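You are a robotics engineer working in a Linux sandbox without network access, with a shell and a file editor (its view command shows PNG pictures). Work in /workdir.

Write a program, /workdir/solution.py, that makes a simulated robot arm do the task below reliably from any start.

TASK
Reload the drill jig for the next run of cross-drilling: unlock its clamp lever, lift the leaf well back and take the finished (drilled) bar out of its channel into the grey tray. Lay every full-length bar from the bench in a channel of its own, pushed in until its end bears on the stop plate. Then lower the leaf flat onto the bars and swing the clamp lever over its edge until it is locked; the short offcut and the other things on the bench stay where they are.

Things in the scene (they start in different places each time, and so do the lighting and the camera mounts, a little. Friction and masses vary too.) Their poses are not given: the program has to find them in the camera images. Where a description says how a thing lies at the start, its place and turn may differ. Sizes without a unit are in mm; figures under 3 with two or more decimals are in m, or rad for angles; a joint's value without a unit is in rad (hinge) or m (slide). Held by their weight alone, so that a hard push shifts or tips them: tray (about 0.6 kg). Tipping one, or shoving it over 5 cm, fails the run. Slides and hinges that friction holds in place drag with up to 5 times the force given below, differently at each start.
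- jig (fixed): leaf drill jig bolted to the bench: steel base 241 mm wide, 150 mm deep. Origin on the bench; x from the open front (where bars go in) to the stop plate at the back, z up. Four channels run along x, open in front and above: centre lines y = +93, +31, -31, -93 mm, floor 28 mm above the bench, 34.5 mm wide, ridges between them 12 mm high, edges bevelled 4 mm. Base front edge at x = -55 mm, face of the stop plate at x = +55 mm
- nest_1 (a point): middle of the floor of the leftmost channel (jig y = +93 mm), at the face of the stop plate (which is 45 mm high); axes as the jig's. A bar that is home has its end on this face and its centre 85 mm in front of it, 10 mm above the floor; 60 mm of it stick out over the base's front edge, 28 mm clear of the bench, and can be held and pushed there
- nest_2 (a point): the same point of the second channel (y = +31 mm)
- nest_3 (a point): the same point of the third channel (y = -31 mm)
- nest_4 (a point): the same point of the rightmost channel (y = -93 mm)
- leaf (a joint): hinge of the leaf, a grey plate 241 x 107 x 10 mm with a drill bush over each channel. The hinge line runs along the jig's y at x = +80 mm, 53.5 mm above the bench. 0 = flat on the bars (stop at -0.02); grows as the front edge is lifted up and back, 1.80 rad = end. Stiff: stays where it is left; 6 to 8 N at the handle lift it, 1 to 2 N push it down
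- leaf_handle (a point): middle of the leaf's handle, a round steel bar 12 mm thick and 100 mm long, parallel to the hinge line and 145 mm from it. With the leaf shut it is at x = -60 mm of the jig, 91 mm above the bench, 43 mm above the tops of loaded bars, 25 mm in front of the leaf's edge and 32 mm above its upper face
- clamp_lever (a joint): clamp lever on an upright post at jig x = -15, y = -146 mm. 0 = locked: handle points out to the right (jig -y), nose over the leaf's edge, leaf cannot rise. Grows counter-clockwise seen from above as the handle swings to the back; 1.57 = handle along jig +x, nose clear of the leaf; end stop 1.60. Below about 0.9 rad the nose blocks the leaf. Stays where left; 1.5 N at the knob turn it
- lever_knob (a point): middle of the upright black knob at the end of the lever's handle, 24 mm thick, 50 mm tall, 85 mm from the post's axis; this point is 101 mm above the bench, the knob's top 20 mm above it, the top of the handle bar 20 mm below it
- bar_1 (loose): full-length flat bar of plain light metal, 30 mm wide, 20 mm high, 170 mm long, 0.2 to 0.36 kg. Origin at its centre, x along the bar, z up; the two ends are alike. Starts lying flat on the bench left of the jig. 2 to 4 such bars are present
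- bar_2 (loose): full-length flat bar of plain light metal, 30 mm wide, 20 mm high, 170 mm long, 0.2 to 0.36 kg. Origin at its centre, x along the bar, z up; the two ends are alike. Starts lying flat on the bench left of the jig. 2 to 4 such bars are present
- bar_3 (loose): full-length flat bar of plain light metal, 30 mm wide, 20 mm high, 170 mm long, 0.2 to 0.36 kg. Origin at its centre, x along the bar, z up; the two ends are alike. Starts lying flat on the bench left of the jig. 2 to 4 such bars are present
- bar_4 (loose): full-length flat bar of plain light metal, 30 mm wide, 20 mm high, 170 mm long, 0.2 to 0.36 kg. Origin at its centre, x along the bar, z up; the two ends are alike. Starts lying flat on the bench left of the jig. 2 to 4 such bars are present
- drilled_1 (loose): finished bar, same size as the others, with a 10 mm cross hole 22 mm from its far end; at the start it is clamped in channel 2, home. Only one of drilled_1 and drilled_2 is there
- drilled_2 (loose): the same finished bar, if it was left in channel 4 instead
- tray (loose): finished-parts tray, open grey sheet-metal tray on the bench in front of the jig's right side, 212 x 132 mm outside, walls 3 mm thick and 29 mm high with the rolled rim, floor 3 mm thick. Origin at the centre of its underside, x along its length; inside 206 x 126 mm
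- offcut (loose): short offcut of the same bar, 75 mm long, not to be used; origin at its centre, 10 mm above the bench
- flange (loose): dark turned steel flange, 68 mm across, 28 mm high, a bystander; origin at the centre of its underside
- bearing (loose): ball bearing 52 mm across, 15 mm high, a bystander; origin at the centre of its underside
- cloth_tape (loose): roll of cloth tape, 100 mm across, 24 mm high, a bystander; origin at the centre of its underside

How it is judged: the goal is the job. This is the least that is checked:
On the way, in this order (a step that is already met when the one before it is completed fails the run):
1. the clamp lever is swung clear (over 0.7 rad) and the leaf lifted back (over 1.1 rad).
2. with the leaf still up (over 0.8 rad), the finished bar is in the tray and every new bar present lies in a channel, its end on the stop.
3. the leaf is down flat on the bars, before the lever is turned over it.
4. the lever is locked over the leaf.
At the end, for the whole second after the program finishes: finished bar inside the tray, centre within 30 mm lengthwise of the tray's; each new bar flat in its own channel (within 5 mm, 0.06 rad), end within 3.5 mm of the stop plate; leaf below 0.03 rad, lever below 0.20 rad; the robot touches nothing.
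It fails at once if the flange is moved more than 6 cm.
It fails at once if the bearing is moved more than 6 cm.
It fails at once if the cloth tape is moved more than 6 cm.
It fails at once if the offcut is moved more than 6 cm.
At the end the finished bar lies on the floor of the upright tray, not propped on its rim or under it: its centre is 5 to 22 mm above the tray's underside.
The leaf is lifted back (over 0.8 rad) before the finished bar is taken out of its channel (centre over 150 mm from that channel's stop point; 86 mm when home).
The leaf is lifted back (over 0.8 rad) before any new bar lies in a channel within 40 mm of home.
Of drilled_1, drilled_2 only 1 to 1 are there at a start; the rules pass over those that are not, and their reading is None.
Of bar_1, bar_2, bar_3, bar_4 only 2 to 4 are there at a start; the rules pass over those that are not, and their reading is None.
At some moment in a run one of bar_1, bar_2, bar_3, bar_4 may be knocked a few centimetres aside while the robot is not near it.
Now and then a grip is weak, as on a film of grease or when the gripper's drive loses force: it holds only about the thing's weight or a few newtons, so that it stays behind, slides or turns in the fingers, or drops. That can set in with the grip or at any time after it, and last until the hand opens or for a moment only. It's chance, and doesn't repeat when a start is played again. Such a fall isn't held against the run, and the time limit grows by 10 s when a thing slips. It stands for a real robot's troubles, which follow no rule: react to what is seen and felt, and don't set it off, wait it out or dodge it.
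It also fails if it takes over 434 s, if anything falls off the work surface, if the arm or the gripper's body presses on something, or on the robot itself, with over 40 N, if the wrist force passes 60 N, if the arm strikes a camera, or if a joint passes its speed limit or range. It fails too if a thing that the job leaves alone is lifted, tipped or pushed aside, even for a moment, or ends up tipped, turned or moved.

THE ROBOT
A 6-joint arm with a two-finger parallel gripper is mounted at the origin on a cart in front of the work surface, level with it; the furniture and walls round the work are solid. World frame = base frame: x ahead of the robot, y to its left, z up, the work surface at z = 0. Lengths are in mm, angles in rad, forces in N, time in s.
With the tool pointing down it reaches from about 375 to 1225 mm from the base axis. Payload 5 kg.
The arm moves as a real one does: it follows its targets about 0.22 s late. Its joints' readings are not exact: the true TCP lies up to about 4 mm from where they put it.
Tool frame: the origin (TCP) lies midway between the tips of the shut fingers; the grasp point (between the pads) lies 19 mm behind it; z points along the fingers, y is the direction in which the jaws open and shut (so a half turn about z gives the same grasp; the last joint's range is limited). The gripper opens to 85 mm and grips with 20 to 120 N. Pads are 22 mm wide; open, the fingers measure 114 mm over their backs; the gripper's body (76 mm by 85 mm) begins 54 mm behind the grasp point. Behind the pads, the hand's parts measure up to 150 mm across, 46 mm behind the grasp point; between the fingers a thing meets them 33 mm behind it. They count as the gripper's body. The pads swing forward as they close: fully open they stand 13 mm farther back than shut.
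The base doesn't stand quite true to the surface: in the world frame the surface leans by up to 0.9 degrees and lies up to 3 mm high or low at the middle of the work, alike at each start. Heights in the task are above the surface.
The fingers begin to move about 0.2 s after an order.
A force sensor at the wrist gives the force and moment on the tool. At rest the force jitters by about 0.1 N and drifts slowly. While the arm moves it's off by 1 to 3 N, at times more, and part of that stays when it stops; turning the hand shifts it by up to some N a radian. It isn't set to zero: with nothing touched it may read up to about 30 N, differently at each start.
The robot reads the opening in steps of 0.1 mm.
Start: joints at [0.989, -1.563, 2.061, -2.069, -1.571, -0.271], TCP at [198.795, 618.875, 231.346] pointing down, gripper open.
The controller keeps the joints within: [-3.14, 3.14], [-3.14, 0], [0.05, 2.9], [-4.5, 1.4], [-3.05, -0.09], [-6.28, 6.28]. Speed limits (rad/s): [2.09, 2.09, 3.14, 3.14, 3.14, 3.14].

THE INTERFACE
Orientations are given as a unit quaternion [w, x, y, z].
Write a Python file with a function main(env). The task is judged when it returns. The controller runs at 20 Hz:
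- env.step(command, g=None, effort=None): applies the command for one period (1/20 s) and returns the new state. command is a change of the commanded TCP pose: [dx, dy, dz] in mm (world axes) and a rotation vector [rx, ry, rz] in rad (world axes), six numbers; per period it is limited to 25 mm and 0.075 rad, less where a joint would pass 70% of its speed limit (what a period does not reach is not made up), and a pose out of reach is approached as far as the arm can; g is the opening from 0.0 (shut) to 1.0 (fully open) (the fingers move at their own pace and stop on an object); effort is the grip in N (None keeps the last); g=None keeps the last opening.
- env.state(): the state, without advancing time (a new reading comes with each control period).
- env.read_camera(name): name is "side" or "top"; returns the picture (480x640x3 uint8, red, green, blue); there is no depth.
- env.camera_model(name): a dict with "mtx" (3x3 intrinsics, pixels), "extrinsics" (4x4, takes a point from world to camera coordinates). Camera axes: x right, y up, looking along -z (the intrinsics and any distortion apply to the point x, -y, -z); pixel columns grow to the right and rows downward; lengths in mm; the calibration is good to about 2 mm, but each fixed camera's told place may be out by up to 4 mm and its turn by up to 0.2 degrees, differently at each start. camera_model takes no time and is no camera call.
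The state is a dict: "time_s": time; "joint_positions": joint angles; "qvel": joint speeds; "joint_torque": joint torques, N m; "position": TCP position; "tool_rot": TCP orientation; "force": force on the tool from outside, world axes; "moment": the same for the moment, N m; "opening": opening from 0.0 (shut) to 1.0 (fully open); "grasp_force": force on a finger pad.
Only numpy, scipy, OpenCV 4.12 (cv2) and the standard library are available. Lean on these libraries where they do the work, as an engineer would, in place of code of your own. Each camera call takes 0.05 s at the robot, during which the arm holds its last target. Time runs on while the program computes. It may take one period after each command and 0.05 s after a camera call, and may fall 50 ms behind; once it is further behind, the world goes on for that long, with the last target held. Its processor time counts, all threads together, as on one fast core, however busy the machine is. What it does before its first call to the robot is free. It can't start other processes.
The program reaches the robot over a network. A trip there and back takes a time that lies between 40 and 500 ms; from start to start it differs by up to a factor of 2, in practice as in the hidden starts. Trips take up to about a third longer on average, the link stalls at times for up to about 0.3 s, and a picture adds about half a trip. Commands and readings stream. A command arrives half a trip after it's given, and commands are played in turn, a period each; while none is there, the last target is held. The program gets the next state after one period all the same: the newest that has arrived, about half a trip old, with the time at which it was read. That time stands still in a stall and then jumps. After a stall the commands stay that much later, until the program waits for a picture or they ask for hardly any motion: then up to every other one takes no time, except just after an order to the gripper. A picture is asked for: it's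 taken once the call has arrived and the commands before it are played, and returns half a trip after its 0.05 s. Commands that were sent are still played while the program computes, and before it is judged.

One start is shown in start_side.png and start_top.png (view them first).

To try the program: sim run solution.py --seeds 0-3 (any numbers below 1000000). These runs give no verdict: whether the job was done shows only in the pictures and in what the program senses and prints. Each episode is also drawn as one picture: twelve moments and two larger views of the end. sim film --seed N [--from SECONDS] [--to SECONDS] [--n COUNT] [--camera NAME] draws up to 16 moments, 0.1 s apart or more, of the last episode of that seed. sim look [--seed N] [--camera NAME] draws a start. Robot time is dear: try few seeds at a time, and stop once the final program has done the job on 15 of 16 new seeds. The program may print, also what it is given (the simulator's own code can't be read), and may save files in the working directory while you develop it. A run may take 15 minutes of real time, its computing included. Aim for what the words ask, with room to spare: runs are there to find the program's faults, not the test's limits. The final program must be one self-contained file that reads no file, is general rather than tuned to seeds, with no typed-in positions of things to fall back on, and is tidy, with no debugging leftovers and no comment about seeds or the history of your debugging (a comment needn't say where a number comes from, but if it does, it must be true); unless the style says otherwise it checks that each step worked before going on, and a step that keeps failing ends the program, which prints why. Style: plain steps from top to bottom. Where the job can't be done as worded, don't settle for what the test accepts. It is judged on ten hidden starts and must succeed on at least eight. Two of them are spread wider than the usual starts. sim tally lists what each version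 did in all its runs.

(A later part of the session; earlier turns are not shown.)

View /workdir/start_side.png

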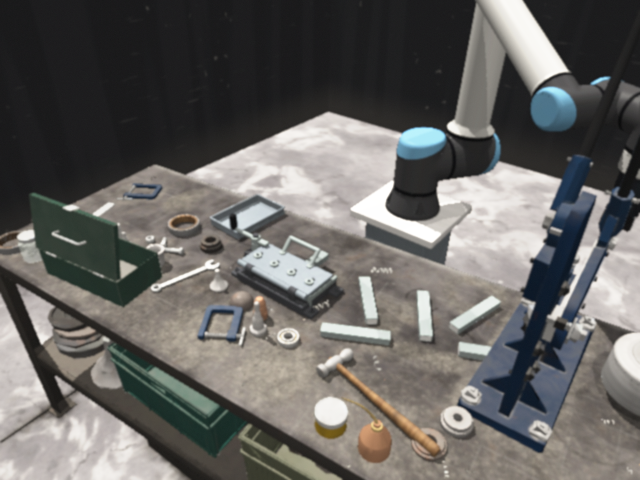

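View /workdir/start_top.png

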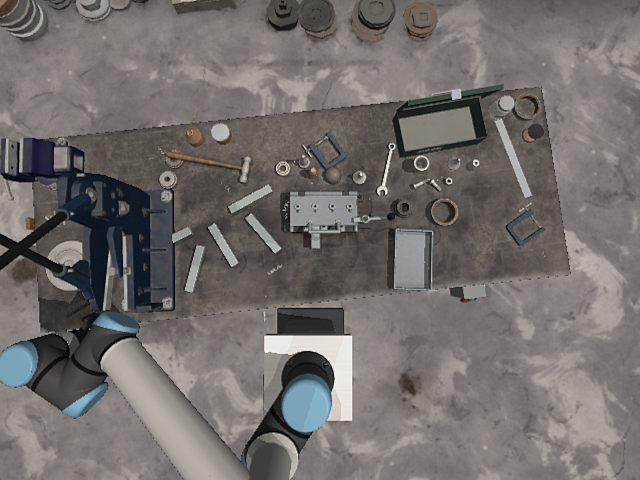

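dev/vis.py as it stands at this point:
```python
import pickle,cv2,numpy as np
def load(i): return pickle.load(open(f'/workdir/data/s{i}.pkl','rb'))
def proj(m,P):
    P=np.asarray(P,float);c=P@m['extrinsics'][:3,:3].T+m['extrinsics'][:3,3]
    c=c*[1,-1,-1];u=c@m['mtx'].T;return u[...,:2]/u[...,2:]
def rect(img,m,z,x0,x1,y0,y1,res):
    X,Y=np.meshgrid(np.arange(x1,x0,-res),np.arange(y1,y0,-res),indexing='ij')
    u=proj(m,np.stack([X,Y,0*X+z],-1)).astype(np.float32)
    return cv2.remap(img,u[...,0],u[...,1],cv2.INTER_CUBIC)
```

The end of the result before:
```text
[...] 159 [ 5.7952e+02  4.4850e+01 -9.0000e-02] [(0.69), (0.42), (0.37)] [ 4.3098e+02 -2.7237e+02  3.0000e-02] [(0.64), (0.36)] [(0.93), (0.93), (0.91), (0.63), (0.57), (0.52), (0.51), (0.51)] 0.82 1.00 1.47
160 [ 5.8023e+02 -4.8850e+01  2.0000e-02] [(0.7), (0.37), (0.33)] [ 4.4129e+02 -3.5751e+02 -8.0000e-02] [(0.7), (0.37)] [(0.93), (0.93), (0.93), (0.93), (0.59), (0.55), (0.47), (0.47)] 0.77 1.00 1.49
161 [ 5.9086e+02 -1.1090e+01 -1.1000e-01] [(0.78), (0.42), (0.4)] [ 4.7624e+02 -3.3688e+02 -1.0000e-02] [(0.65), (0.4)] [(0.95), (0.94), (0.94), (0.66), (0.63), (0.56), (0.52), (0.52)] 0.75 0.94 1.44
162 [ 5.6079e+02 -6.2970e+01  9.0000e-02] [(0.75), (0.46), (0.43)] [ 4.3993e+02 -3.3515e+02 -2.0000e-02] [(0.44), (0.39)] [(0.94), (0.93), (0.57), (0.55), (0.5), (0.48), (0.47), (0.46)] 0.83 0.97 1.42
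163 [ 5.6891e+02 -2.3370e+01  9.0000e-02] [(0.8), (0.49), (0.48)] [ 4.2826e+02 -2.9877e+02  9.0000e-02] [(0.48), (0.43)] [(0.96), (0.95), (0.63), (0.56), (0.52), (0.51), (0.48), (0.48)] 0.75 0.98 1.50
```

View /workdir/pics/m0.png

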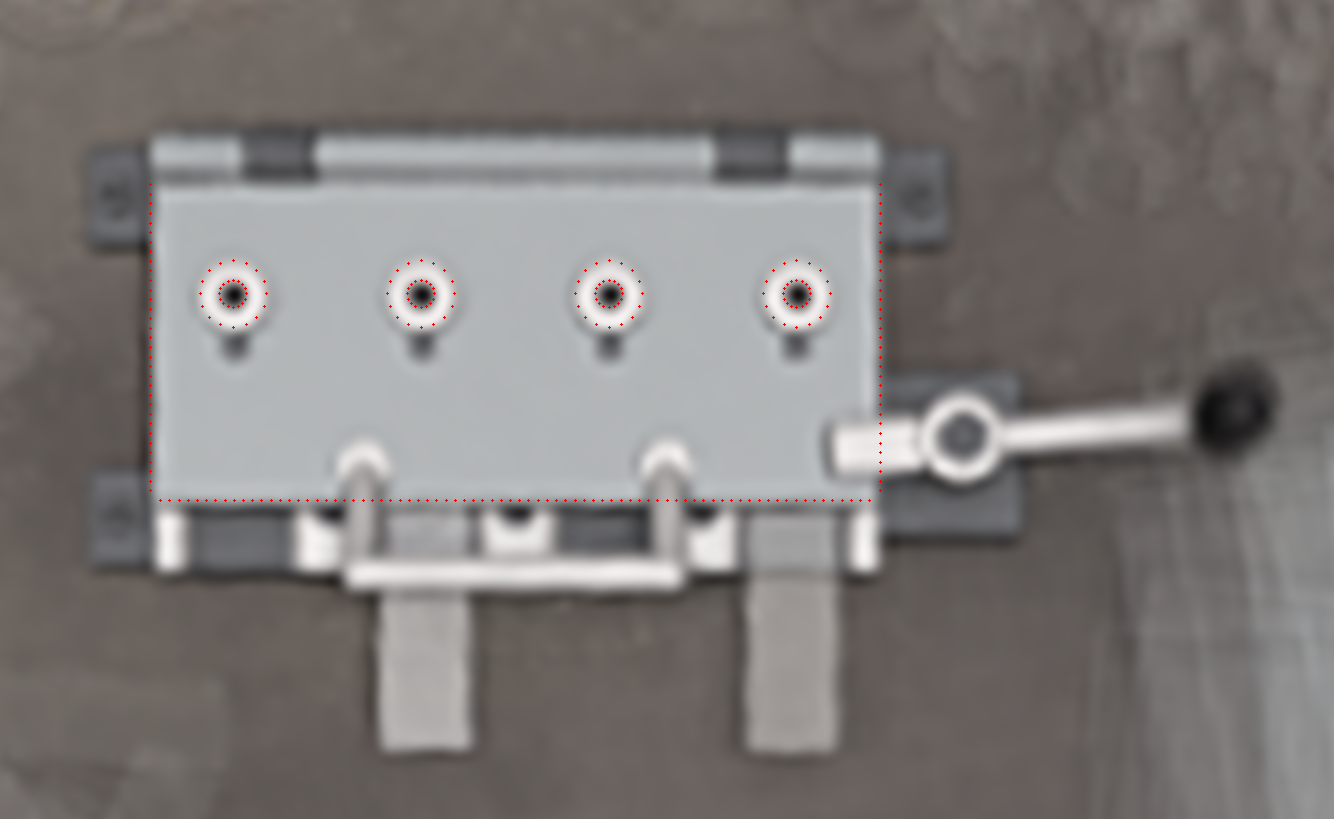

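```bash
cd /workdir; cat > dev/e1.py <<'E'
import numpy as np, pickle
def main(env):
    s=env.state(); p=s['position'].copy(); q=s['tool_rot']; yaw=[2*np.arctan2(q[2],q[1])]; log=[]; tag=['']
    def step(d=(0,0,0),dy=0,g=None):
        nonlocal s
        s=env.step([*d,0,0,dy],g); p[:]+=d; yaw[0]+=dy
        log.append((tag[0],p.copy(),yaw[0],dict(s)))
    def move(t,y=None,v=250,g=None):
        a=p.copy();y0=yaw[0];y=y0 if y is None else y;t=np.array(t,float)
        n=int(20*max(1.6*np.linalg.norm(t-a)/v,1.6*abs(y-y0)/1.2,.4))
        for i in range(1,n+1):
            u=.5-.5*np.cos(np.pi*i/n); step(a+(t-a)*u-p,y0+(y-y0)*u-yaw[0],g)
    def wait(n):
        for _ in range(n): step()
    def touch(v):
        wait(16);f0=np.mean([l[3]['force'] for l in log[-4:]],0)
        tag[0]='touch'
        while s['force'][2]-f0[2]<4 and p[2]>-12: step((0,0,-v/20))
        print('hit',p.round(1),s['position'].round(2),s['time_s'])
        wait(16);print(' rest',s['position'].round(2),(s['force']-f0).round(1),s['opening'])
        tag[0]=''
    move((138,428,231),g=0);move((330,300,200),0);move((420,120,60));move((420,120,12),v=100)
    touch(3)
    for t in [(400,-130),(700,330),(330,330),(560,180)]:
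        move((p[0],p[1],150));move((*t,150));move((*t,14),v=150);touch(4)
    move((p[0],p[1],200));move((420,0,200));move((230,-400,200),g=1);wait(10)
    d={c:env.read_camera(c) for c in('top','side')}
    pickle.dump((log,d),open('/workdir/data/e1.pkl','wb'))
E
python3 - <<'E'
import sys;sys.path.insert(0,'dev')
from vis import *
d=load(12);im=d['top'][...,::-1].copy()
for t in [(420,120),(400,-130),(700,330),(330,330),(560,180)]:
    cv2.circle(im,tuple(proj(d['top_m'],(*t,0)).astype(int).tolist()),5,(0,0,255))
cv2.imwrite('pics/m0.png',im)
E
```

View /workdir/pics/m0.png

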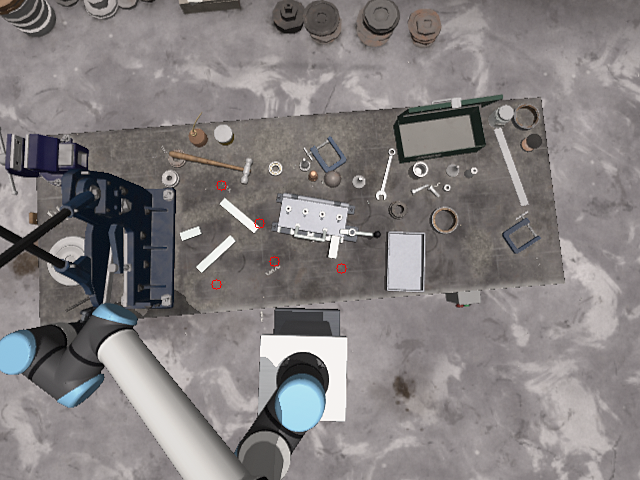

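```bash
cd /workdir; sed -i 's/(560,180)/(640,170)/' dev/e1.py; sim run dev/e1.py --seeds 12; python3 - <<'E'
import pickle,numpy as np
np.set_printoptions(suppress=True,linewidth=200,precision=2)
log,d=pickle.load(open('/workdir/data/e1.pkl','rb'))
k=[i for i in range(1,len(log)) if log[i-1][0]=='touch' and log[i][0]==''][0]
for l in log[k-40:k+25]: print(l[3]['time_s'],l[1],l[3]['position'],l[3]['force'],l[3]['moment'])
for l in log[:150:4]: print(l[3]['time_s'],l[1],l[3]['position'],l[3]['force'],l[3]['moment'],round(l[3]['opening'],3),round(l[3]['grasp_force'],1))
E
```

```text
seed 12: stopped at 12.21 s: the force at the wrist passed 60 N (12.21 s)
  peaks (forces smoothed over 0.04 s; joint_speed as a share of its limit): {'wrist_N': 60.82, 'joint_speed': 0.24}
  printed:
    hit [420.  120.   -6.3] [420.04 119.98  -4.6 ] 11.975
seed 12 drawn, picture: /workdir/pics/film_19_12.png
1 run
Traceback (most recent call last):
  File "<stdin>", line 3, in <module>
FileNotFoundError: [Errno 2] No such file or directory: '/workdir/data/e1.pkl'
```

```bash
cd /workdir; cat > dev/e1.py <<'E'
import numpy as np, pickle
def main(env):
    s=env.state(); p=s['position'].copy(); q=s['tool_rot']; yaw=[2*np.arctan2(q[2],q[1])]; log=[]; tag=['']
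    def step(d=(0,0,0),dy=0,g=None):
        nonlocal s
        s=env.step([*d,0,0,dy],g); p[:]+=d; yaw[0]+=dy
        log.append((tag[0],p.copy(),yaw[0],dict(s)))
    def move(t,y=None,v=250,g=None):
        a=p.copy();y0=yaw[0];y=y0 if y is None else y;t=np.array(t,float)
        n=int(20*max(1.6*np.linalg.norm(t-a)/v,1.6*abs(y-y0)/1.2,.4))
        for i in range(1,n+1):
            u=.5-.5*np.cos(np.pi*i/n); step(a+(t-a)*u-p,y0+(y-y0)*u-yaw[0],g)
    def wait(n):
        for _ in range(n): step()
    def touch(d,lead,rng,hold=0):
        d=np.array(d,float)
        wait(20);f0=np.mean([l[3]['force'] for l in log[-4:]],0);a=p.copy();off=p-s['position']
        tag[0]='touch'
        while -(s['force']-f0)@d<4 and (p-a)@d<rng: step(d*np.clip(lead-(p-off-s['position'])@d,0,lead/8))
        print('hit',p.round(2),s['position'].round(2),s['time_s'],s['opening'])
        tag[0]='hold'
        if hold:
            wait(hold);print(' rest',s['position'].round(2),(s['force']-f0).round(1),s['opening'])
        step(-3*d);wait(12)
        print(' peak',max(np.linalg.norm(l[3]['force']-f0) for l in log[-14-hold:]))
        tag[0]=''
        pickle.dump((log,),open('/workdir/data/e1.pkl','wb'))
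    move((138,428,231),g=0);move((330,300,200),0);move((420,120,60));move((420,120,-1.5),v=100)
    touch((0,0,-1),.5,10,20)
    move((420,120,10),g=.7);wait(15);move((420,120,-4))
    touch((0,0,-1),.6,10,20)
    move((420,120,30),g=0)
    # jig front, left corner; finished bar sides
    R=np.array([[np.cos(-.14),-np.sin(-.14),0],[np.sin(-.14),np.cos(-.14),0],[0,0,1]]);o=np.array([566.8,-16.1,0])
    move(o+R@(-80,93,12),-.14);touch(R[:,0],1,25,20)
    move(o+R@(-100,93,70));move(o+R@(-100,-93,70),g=.6);wait(15);move(o+R@(-100,-93,27))
    touch(R[:,1],1.5,20,20);touch(-R[:,1],1.5,30,20)
    move((p[0],p[1],150));step(g=0)
    for t in [(400,-130),(700,330),(330,330)]:
        move((p[0],p[1],150));move((*t,150));move((*t,3),v=150);touch((0,0,-1),.6,16)
    move((p[0],p[1],200));move((420,0,200));move((230,-400,200),g=1);wait(10)
    d={c:env.read_camera(c) for c in('top','side')}
    pickle.dump((log,d),open('/workdir/data/e1.pkl','wb'))
E
sim run dev/e1.py --seeds 12; python3 - <<'E'
import pickle,numpy as np
np.set_printoptions(suppress=True,linewidth=200,precision=2)
log=pickle.load(open('/workdir/data/e1.pkl','rb'))[0]
for k in [i for i in range(1,len(log)) if log[i-1][0]=='touch' and log[i][0]=='hold'][:4]:
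  for l in log[k-12:k+22:2]: print(l[0],l[3]['time_s'],l[1],l[3]['position'],l[3]['force'],l[3]['moment'],round(l[3]['opening'],3))
  print()
for l in log[:170:4]: print(l[3]['time_s'],l[1],l[3]['position'],l[3]['force'],l[3]['moment'],round(l[3]['opening'],3),round(l[3]['grasp_force'],1))
E
```

```text
seed 12: ran (97.71 s)
  peaks (forces smoothed over 0.04 s; joint_speed as a share of its limit): {'wrist_N': 41.0, 'joint_speed': 0.3}
  printed:
    hit [420.   120.    -5.05] [420.04 119.99  -4.56] 10.0667 0.0
     rest [420.12 119.97  -4.73] [-16.7  -0.2  35.2] 0.0
     peak 39.10043859287097
    hit [420.  120.   -9.9] [420.03 119.98  -9.35] 19.775 0.7000468384074942
     rest [420.16 119.9   -9.62] [-11.9   1.5  26.6] 0.7000468384074942
     peak 29.194940386655205
    hit [501.58  87.01  12.  ] [498.47  87.59  10.73] 24.0167 0.0
     rest [498.47  87.62  10.39] [-9.2  0.9  0.2] 0.0
     peak 15.678496884289281
    hit [456.58 -81.59  27.  ] [456.27 -82.98  26.97] 34.375 0.5995081967213115
     rest [456.14 -82.04  26.92] [-9.6 -9.9  2.7] 0.6007494145199064
     peak 14.111335097900078
    hit [ 452.22 -112.53   27.  ] [ 452.17 -111.06   26.84] 48.0167 0.5995081967213115
     rest [ 451.95 -111.6    26.68] [-0.2 14.2  6. ] 0.6007494145199064
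     peak 15.458418620547183
    hit [ 400.  -130.    -4.6] [ 400.01 -130.03   -3.98] 60.7417 -0.0
     peak 41.03457293042949
    hit [700.   330.    -3.11] [700.03 330.01  -2.5 ] 74.075 0.0
     peak 14.675674851422349
    hit [330.   330.    -6.42] [330.01 330.01  -5.74] 87.8083 0.0
     peak 31.580601270449524
seed 12 drawn, picture: /workdir/pics/film_20_12.png
1 run
touch 9.5083 [420.   120.    -4.58] [420.   120.    -4.09] [ 2.31  7.15 -1.27] [-0.37  0.12  0.01] 0.0
touch 9.6167 [420.   120.    -4.68] [420.01 120.    -4.19] [ 2.57  7.23 -1.23] [-0.38  0.13  0.01] 0.0
touch 9.7167 [420.   120.    -4.78] [420.   119.99  -4.29] [ 2.43  7.21 -1.3 ] [-0.37  0.13  0.01] 0.0
touch 9.8083 [420.   120.    -4.87] [420.   120.    -4.36] [ 2.24  7.43 -1.37] [-0.37  0.13  0.01] 0.0
touch 9.9 [420.   120.    -4.93] [420.01 120.    -4.43] [ 2.12  7.15 -1.29] [-0.37  0.13  0.01] 0.0
touch 10.0 [420.   120.    -5.01] [420.02 119.99  -4.51] [1.11 7.27 1.46] [-0.39  0.44  0.01] 0.0
hold 10.1167 [420.   120.    -5.05] [420.05 119.98  -4.58] [-2.94  7.16 10.03] [-0.38  1.62  0.02] 0.0
hold 10.225 [420.   120.    -5.05] [420.06 119.98  -4.64] [-6.63  7.5  17.89] [-0.36  2.71  0.02] 0.0
hold 10.3167 [420.   120.    -5.05] [420.08 119.97  -4.67] [-8.93  7.5  22.94] [-0.36  3.39  0.02] 0.0
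hold 10.425 [420.   120.    -5.05] [420.1  119.97  -4.7 ] [-11.89   7.41  28.67] [-0.34  4.17  0.03] 0.0
hold 10.4583 [420.   120.    -5.05] [420.11 119.97  -4.7 ] [-12.33   7.57  30.06] [-0.34  4.35  0.02] 0.0
hold 10.5417 [420.   120.    -5.05] [420.11 119.97  -4.72] [-13.51   7.47  32.09] [-0.34  4.64  0.03] 0.0
hold 10.7083 [420.   120.    -5.05] [420.12 119.97  -4.73] [-14.23   7.38  33.44] [-0.34  4.83  0.03] 0.0
hold 10.8083 [420.   120.    -5.05] [420.12 119.97  -4.73] [-14.26   7.36  33.74] [-0.34  4.87  0.02] 0.0
hold 10.9083 [420.   120.    -5.05] [420.11 119.97  -4.73] [-14.11   7.39  33.7 ] [-0.35  4.88  0.02] 0.0
hold 11.0083 [420.   120.    -5.05] [420.12 119.97  -4.73] [-14.25   7.4   33.77] [-0.34  4.89  0.02] 0.0
hold 11.0417 [420.   120.    -2.05] [420.12 119.97  -4.73] [-14.32   7.42  33.92] [-0.35  4.88  0.03] 0.0

touch 19.1833 [420.   120.    -9.31] [420.   120.    -8.76] [ 2.01  7.45 -1.47] [-0.39  0.13  0.02] 0.7
touch 19.2917 [420.   120.    -9.43] [420.01 120.    -8.87] [ 2.26  7.58 -1.45] [-0.39  0.13  0.02] 0.7
touch 19.4083 [420.   120.    -9.55] [420.   120.    -8.99] [ 2.34  7.71 -1.25] [-0.4   0.12  0.02] 0.7
touch 19.525 [420.   120.    -9.65] [420.01 120.    -9.09] [ 2.22  7.54 -1.51] [-0.39  0.13  0.01] 0.7
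touch 19.6167 [420.   120.    -9.75] [420.   120.    -9.19] [ 2.24  7.74 -1.28] [-0.39  0.13  0.02] 0.7
touch 19.7083 [420.   120.    -9.84] [420.02 120.    -9.29] [1.76 7.58 0.02] [-0.43  0.26  0.  ] 0.7
hold 19.825 [420.  120.   -9.9] [420.04 119.97  -9.39] [-0.83  7.95  5.92] [-0.54  1.02 -0.09] 0.7
hold 19.8833 [420.  120.   -9.9] [420.06 119.96  -9.42] [-2.33  7.95  8.96] [-0.61  1.4  -0.13] 0.7
hold 20.0167 [420.  120.   -9.9] [420.1  119.94  -9.5 ] [-5.01  8.42 15.13] [-0.73  2.19 -0.21] 0.7
hold 20.1167 [420.  120.   -9.9] [420.12 119.92  -9.54] [-7.04  8.61 19.26] [-0.81  2.71 -0.27] 0.7
hold 20.1667 [420.  120.   -9.9] [420.13 119.92  -9.56] [-7.56  8.71 21.12] [-0.84  2.93 -0.3 ] 0.7
hold 20.2667 [420.  120.   -9.9] [420.14 119.91  -9.6 ] [-8.46  8.86 23.56] [-0.89  3.26 -0.34] 0.7
hold 20.3833 [420.  120.   -9.9] [420.15 119.91  -9.61] [-9.32  8.79 24.67] [-0.92  3.41 -0.36] 0.7
hold 20.4833 [420.  120.   -9.9] [420.16 119.91  -9.61] [-9.32  8.88 25.09] [-0.92  3.46 -0.36] 0.7
hold 20.625 [420.  120.   -9.9] [420.16 119.91  -9.62] [-9.51  8.81 25.24] [-0.93  3.5  -0.37] 0.7
hold 20.725 [420.  120.   -9.9] [420.16 119.9   -9.61] [-9.43  8.91 25.35] [-0.93  3.5  -0.36] 0.7
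hold 20.8167 [420.  120.   -6.9] [420.16 119.9   -9.61] [-9.51  8.94 25.25] [-0.93  3.5  -0.37] 0.7

touch 23.425 [500.81  87.12  12.  ] [498.45  87.6   10.95] [-17.07  10.37   0.41] [ 0.15  4.17 -0.87] 0.0
touch 23.5583 [501.06  87.08  12.  ] [498.46  87.6   10.94] [-17.56  10.59   1.16] [ 0.2   4.35 -0.91] 0.0
touch 23.65 [501.3   87.05  12.  ] [498.46  87.59  10.93] [-17.79  10.87   1.88] [ 0.19  4.38 -0.92] 0.0
touch 23.75 [501.55  87.01  12.  ] [498.46  87.59  10.93] [-18.29  10.98   2.23] [ 0.19  4.43 -0.92] 0.0
touch 23.85 [501.56  87.01  12.  ] [498.47  87.59  10.89] [-18.3   10.37   0.82] [ 0.14  4.51 -0.94] 0.0
touch 23.9667 [501.57  87.01  12.  ] [498.47  87.59  10.79] [-20.77  10.54   1.59] [ 0.1   5.   -1.06] 0.0
hold 24.0667 [501.58  87.01  12.  ] [498.47  87.59  10.67] [-22.22  10.67   0.5 ] [ 0.15  5.34 -1.14] 0.0
hold 24.1667 [501.58  87.01  12.  ] [498.48  87.6   10.56] [-25.46  11.46   3.33] [ 0.17  6.05 -1.31] 0.0
hold 24.2667 [501.58  87.01  12.  ] [498.48  87.61  10.48] [-24.73  10.96   0.53] [ 0.25  5.85 -1.26] 0.0
hold 24.3583 [501.58  87.01  12.  ] [498.47  87.62  10.43] [-25.57  11.4    1.71] [ 0.26  6.09 -1.32] 0.0
hold 24.45 [501.58  87.01  12.  ] [498.46  87.62  10.4 ] [-25.73  11.44   1.67] [ 0.27  6.12 -1.32] 0.0
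hold 24.575 [501.58  87.01  12.  ] [498.46  87.63  10.39] [-25.92  11.47   1.42] [ 0.29  6.15 -1.33] 0.0
hold 24.6667 [501.58  87.01  12.  ] [498.47  87.62  10.39] [-25.98  11.49   1.67] [ 0.29  6.17 -1.34] 0.0
hold 24.7667 [501.58  87.01  12.  ] [498.47  87.62  10.4 ] [-26.05  11.45   1.67] [ 0.29  6.17 -1.35] 0.0
hold 24.875 [501.58  87.01  12.  ] [498.47  87.62  10.39] [-26.02  11.45   1.64] [ 0.29  6.18 -1.34] 0.0
hold 24.9667 [501.58  87.01  12.  ] [498.47  87.63  10.4 ] [-25.99  11.73   1.69] [ 0.28  6.17 -1.35] 0.0
hold 25.0667 [498.61  87.43  12.  ] [498.47  87.62  10.39] [-26.12  11.53   1.49] [ 0.29  6.18 -1.35] 0.0

touch 33.8167 [456.4  -82.87  27.  ] [456.17 -84.27  26.98] [ 1.83  6.76 -1.86] [-0.51  0.35  0.03] 0.6
touch 33.9167 [456.43 -82.7   27.  ] [456.19 -84.09  26.98] [ 1.85  6.85 -1.64] [-0.52  0.33  0.03] 0.6
touch 34.0167 [456.46 -82.49  27.  ] [456.22 -83.85  26.98] [ 1.8   6.6  -1.84] [-0.5   0.33  0.03] 0.6
touch 34.1167 [456.49 -82.22  27.  ] [456.26 -83.54  26.98] [ 2.17  7.14 -1.81] [-0.51  0.33  0.03] 0.6
touch 34.2167 [456.54 -81.89  27.  ] [456.29 -83.25  26.98] [ 1.07  5.66 -1.63] [-0.84  0.51  0.01] 0.6
touch 34.325 [456.57 -81.68  27.  ] [456.28 -83.07  26.97] [-0.49  4.5  -1.28] [-1.23  0.88 -0.03] 0.6
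hold 34.425 [456.58 -81.59  27.  ] [456.26 -82.9   26.97] [-1.82  3.17 -0.86] [-1.52  1.21 -0.07] 0.6
hold 34.4667 [456.58 -81.59  27.  ] [456.25 -82.82  26.96] [-2.24  2.74 -0.65] [-1.65  1.36 -0.08] 0.601
hold 34.625 [456.58 -81.59  27.  ] [456.22 -82.51  26.95] [-4.32  0.86  0.13] [-2.23  2.01 -0.16] 0.601
hold 34.725 [456.58 -81.59  27.  ] [456.19 -82.3   26.93] [-5.82 -0.39  0.68] [-2.55  2.42 -0.21] 0.601
hold 34.825 [456.58 -81.59  27.  ] [456.16 -82.14  26.92] [-6.5  -1.16  0.99] [-2.75  2.67 -0.24] 0.601
hold 34.9083 [456.58 -81.59  27.  ] [456.14 -82.07  26.91] [-6.97 -1.4   1.46] [-2.87  2.76 -0.24] 0.601
hold 35.0 [456.58 -81.59  27.  ] [456.15 -82.06  26.92] [-7.19 -1.87  1.12] [-2.98  2.8  -0.25] 0.601
hold 35.125 [456.58 -81.59  27.  ] [456.15 -82.04  26.92] [-7.15 -2.3   0.99] [-3.02  2.82 -0.25] 0.601
hold 35.225 [456.58 -81.59  27.  ] [456.15 -82.04  26.92] [-7.41 -2.13  1.15] [-3.04  2.83 -0.26] 0.601
hold 35.3167 [456.58 -81.59  27.  ] [456.14 -82.04  26.91] [-7.33 -2.29  1.11] [-3.04  2.84 -0.26] 0.601
hold 35.4167 [456.16 -84.56  27.  ] [456.14 -82.04  26.91] [-7.1  -2.05  1.04] [-3.04  2.84 -0.26] 0.601

0.0 [198.55 618.13 231.34] [198.79 618.88 231.35] [ 2.45  6.9  -1.78] [-0.35  0.05 -0.26] 1.0 0.0
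0.1 [192.99 600.65 231.31] [198.8  618.87 231.35] [ 2.56  6.81 -1.88] [-0.35  0.06 -0.25] 1.0 0.0
0.3167 [181.34 564.07 231.25] [198.57 618.05 231.35] [ 2.36  7.09 -2.52] [-0.29  0.01 -0.25] 1.0 0.0
0.4833 [166.49 517.45 231.16] [195.92 609.66 231.27] [ 2.07  7.02 -1.6 ] [-0.26  0.02 -0.25] 0.776 0.0
0.65 [152.11 472.3  231.08] [189.67 589.7  231.49] [ 2.89  7.82 -1.4 ] [-0.35  0.02 -0.26] 0.484 0.0
0.8833 [141.76 439.81 231.02] [178.86 555.4  231.66] [ 2.2   7.67 -1.95] [-0.28  0.   -0.26] 0.055 0.0
1.125 [138. 428. 231.] [162.63 503.81 232.02] [ 2.34  5.87 -2.74] [-0.38  0.05 -0.26] 0.0 0.0
1.3 [144.88 423.42 229.89] [151.18 468.   231.91] [ 2.1   6.54 -1.51] [-0.44  0.08 -0.27] 0.0 0.0
1.4583 [164.52 410.32 226.72] [143.48 444.41 231.57] [ 3.02  6.33 -1.47] [-0.48  0.08 -0.27] 0.0 0.0
1.7167 [194.12 390.59 221.94] [140.55 428.7  230.84] [ 1.42  6.47 -2.01] [-0.36  0.11 -0.26] 0.0 0.0
1.875 [229.43 367.05 216.24] [147.76 422.15 229.52] [ 1.55  7.74 -1.56] [-0.33  0.11 -0.24] 0.0 0.0
2.125 [265.4  343.07 210.43] [173.49 404.79 225.34] [ 3.09  9.12 -1.67] [-0.36  0.09 -0.22] 0.0 0.0
2.325 [296.87 322.09 205.35] [203.77 384.91 220.48] [ 1.85  5.92 -3.03] [-0.35  0.07 -0.17] 0.0 0.0
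2.5 [319.33 307.11 201.72] [234.27 364.78 215.52] [ 3.01  4.26 -2.49] [-0.39  0.08 -0.15] 0.0 0.0
2.7 [329.57 300.29 200.07] [268.92 341.68 209.94] [ 1.81  8.88 -3.68] [-0.42  0.06 -0.09] 0.0 0.0
2.925 [332.06 295.87 196.79] [301.68 319.54 204.63] [ 1.17  6.4  -1.75] [-0.44  0.05 -0.02] 0.0 0.0
3.125 [340.86 278.29 183.11] [320.21 306.82 201.61] [ 1.99  6.97 -2.13] [-0.43  0.1  -0.01] 0.0 0.0
3.3167 [355.18 249.64 160.83] [327.89 301.32 200.23] [ 2.32  7.61 -1.47] [-0.39  0.1   0.01] 0.0 0.0
3.525 [372.72 214.56 133.55] [333.16 293.56 194.9 ] [ 1.5   8.32 -0.78] [-0.34  0.15  0.02] 0.0 0.0
3.7083 [390.63 178.74 105.69] [341.62 277.45 182.36] [ 2.13  7.7  -0.85] [-0.36  0.16  0.02] 0.0 0.0
3.9167 [406.   147.99  81.77] [356.47 248.79 159.95] [ 2.39  9.87 -2.1 ] [-0.37  0.13  0.04] 0.0 0.0
4.1083 [416.35 127.29  65.67] [373.01 216.37 134.58] [ 2.03  9.07 -0.96] [-0.38  0.12  0.02] 0.0 0.0
4.325 [420. 120.  60.] [391.8  178.82 105.35] [ 2.36  9.31 -3.2 ] [-0.42  0.12  0.01] 0.0 0.0
4.5167 [420.   120.    53.52] [405.75 150.28  83.29] [ 2.54  6.31 -1.14] [-0.45  0.07  0.04] 0.0 0.0
4.6917 [420.  120.   36.8] [414.46 131.92  69.09] [ 2.66  7.37 -1.46] [-0.47  0.1   0.01] 0.0 0.0
4.9167 [420.  120.   16.9] [419.13 121.96  60.7 ] [ 2.5   7.37 -1.73] [-0.43  0.11  0.02] 0.0 0.0
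5.1167 [420.   120.     2.21] [420.03 120.3   52.05] [ 1.42  6.75 -1.32] [-0.38  0.13  0.01] 0.0 0.0
5.3083 [420.  120.   -1.5] [420.24 120.03  36.85] [ 1.37  7.56 -1.51] [-0.41  0.12  0.03] 0.0 0.0
5.5167 [420.  120.   -1.5] [420.2  119.98  17.62] [ 2.26  7.74 -1.42] [-0.39  0.12  0.02] 0.0 0.0
5.7167 [420.  120.   -1.5] [420.01 119.99   4.14] [ 2.09  7.26 -2.65] [-0.4   0.13  0.02] 0.0 0.0
5.8833 [420.  120.   -1.5] [419.96 119.99  -0.14] [ 2.71  7.05 -1.61] [-0.39  0.12  0.01] 0.0 0.0
6.1 [420.  120.   -1.5] [419.98 120.    -1.32] [ 2.56  7.7  -1.22] [-0.4   0.15  0.01] 0.0 0.0
6.325 [420.   120.    -1.56] [420.   120.    -1.48] [ 2.53  7.44 -1.6 ] [-0.39  0.14  0.01] 0.0 0.0
6.5 [420.   120.    -1.81] [420.  120.   -1.5] [ 2.26  7.51 -1.56] [-0.39  0.14  0.  ] 0.0 0.0
6.7167 [420.   120.    -2.04] [420.   120.    -1.52] [ 2.58  7.41 -1.42] [-0.39  0.14  0.01] 0.0 0.0
6.925 [420.   120.    -2.16] [420.   120.    -1.69] [ 2.73  7.56 -1.39] [-0.39  0.13  0.01] 0.0 0.0
7.125 [420.   120.    -2.35] [420.01 120.    -1.91] [ 2.71  7.63 -1.28] [-0.39  0.15 -0.  ] 0.0 0.0
7.3167 [420.   120.    -2.58] [420.   120.    -2.07] [ 2.45  7.6  -1.33] [-0.39  0.14  0.01] 0.0 0.0
7.5083 [420.   120.    -2.73] [420.   119.99  -2.24] [ 2.67  7.3  -1.19] [-0.38  0.14  0.01] 0.0 0.0
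7.7167 [420.   120.    -2.91] [420.01 120.    -2.42] [ 2.45  7.42 -1.3 ] [-0.38  0.13  0.01] 0.0 0.0
7.8417 [420.   120.    -3.04] [420.   119.99  -2.55] [ 2.37  7.26 -1.49] [-0.38  0.14  0.01] 0.0 0.0
8.1083 [420.   120.    -3.28] [420.   119.99  -2.81] [ 2.39  7.27 -1.33] [-0.38  0.14  0.01] 0.0 0.0
8.325 [420.   120.    -3.48] [420.   120.    -2.98] [ 2.47  7.19 -1.55] [-0.38  0.14  0.01] 0.0 0.0
```

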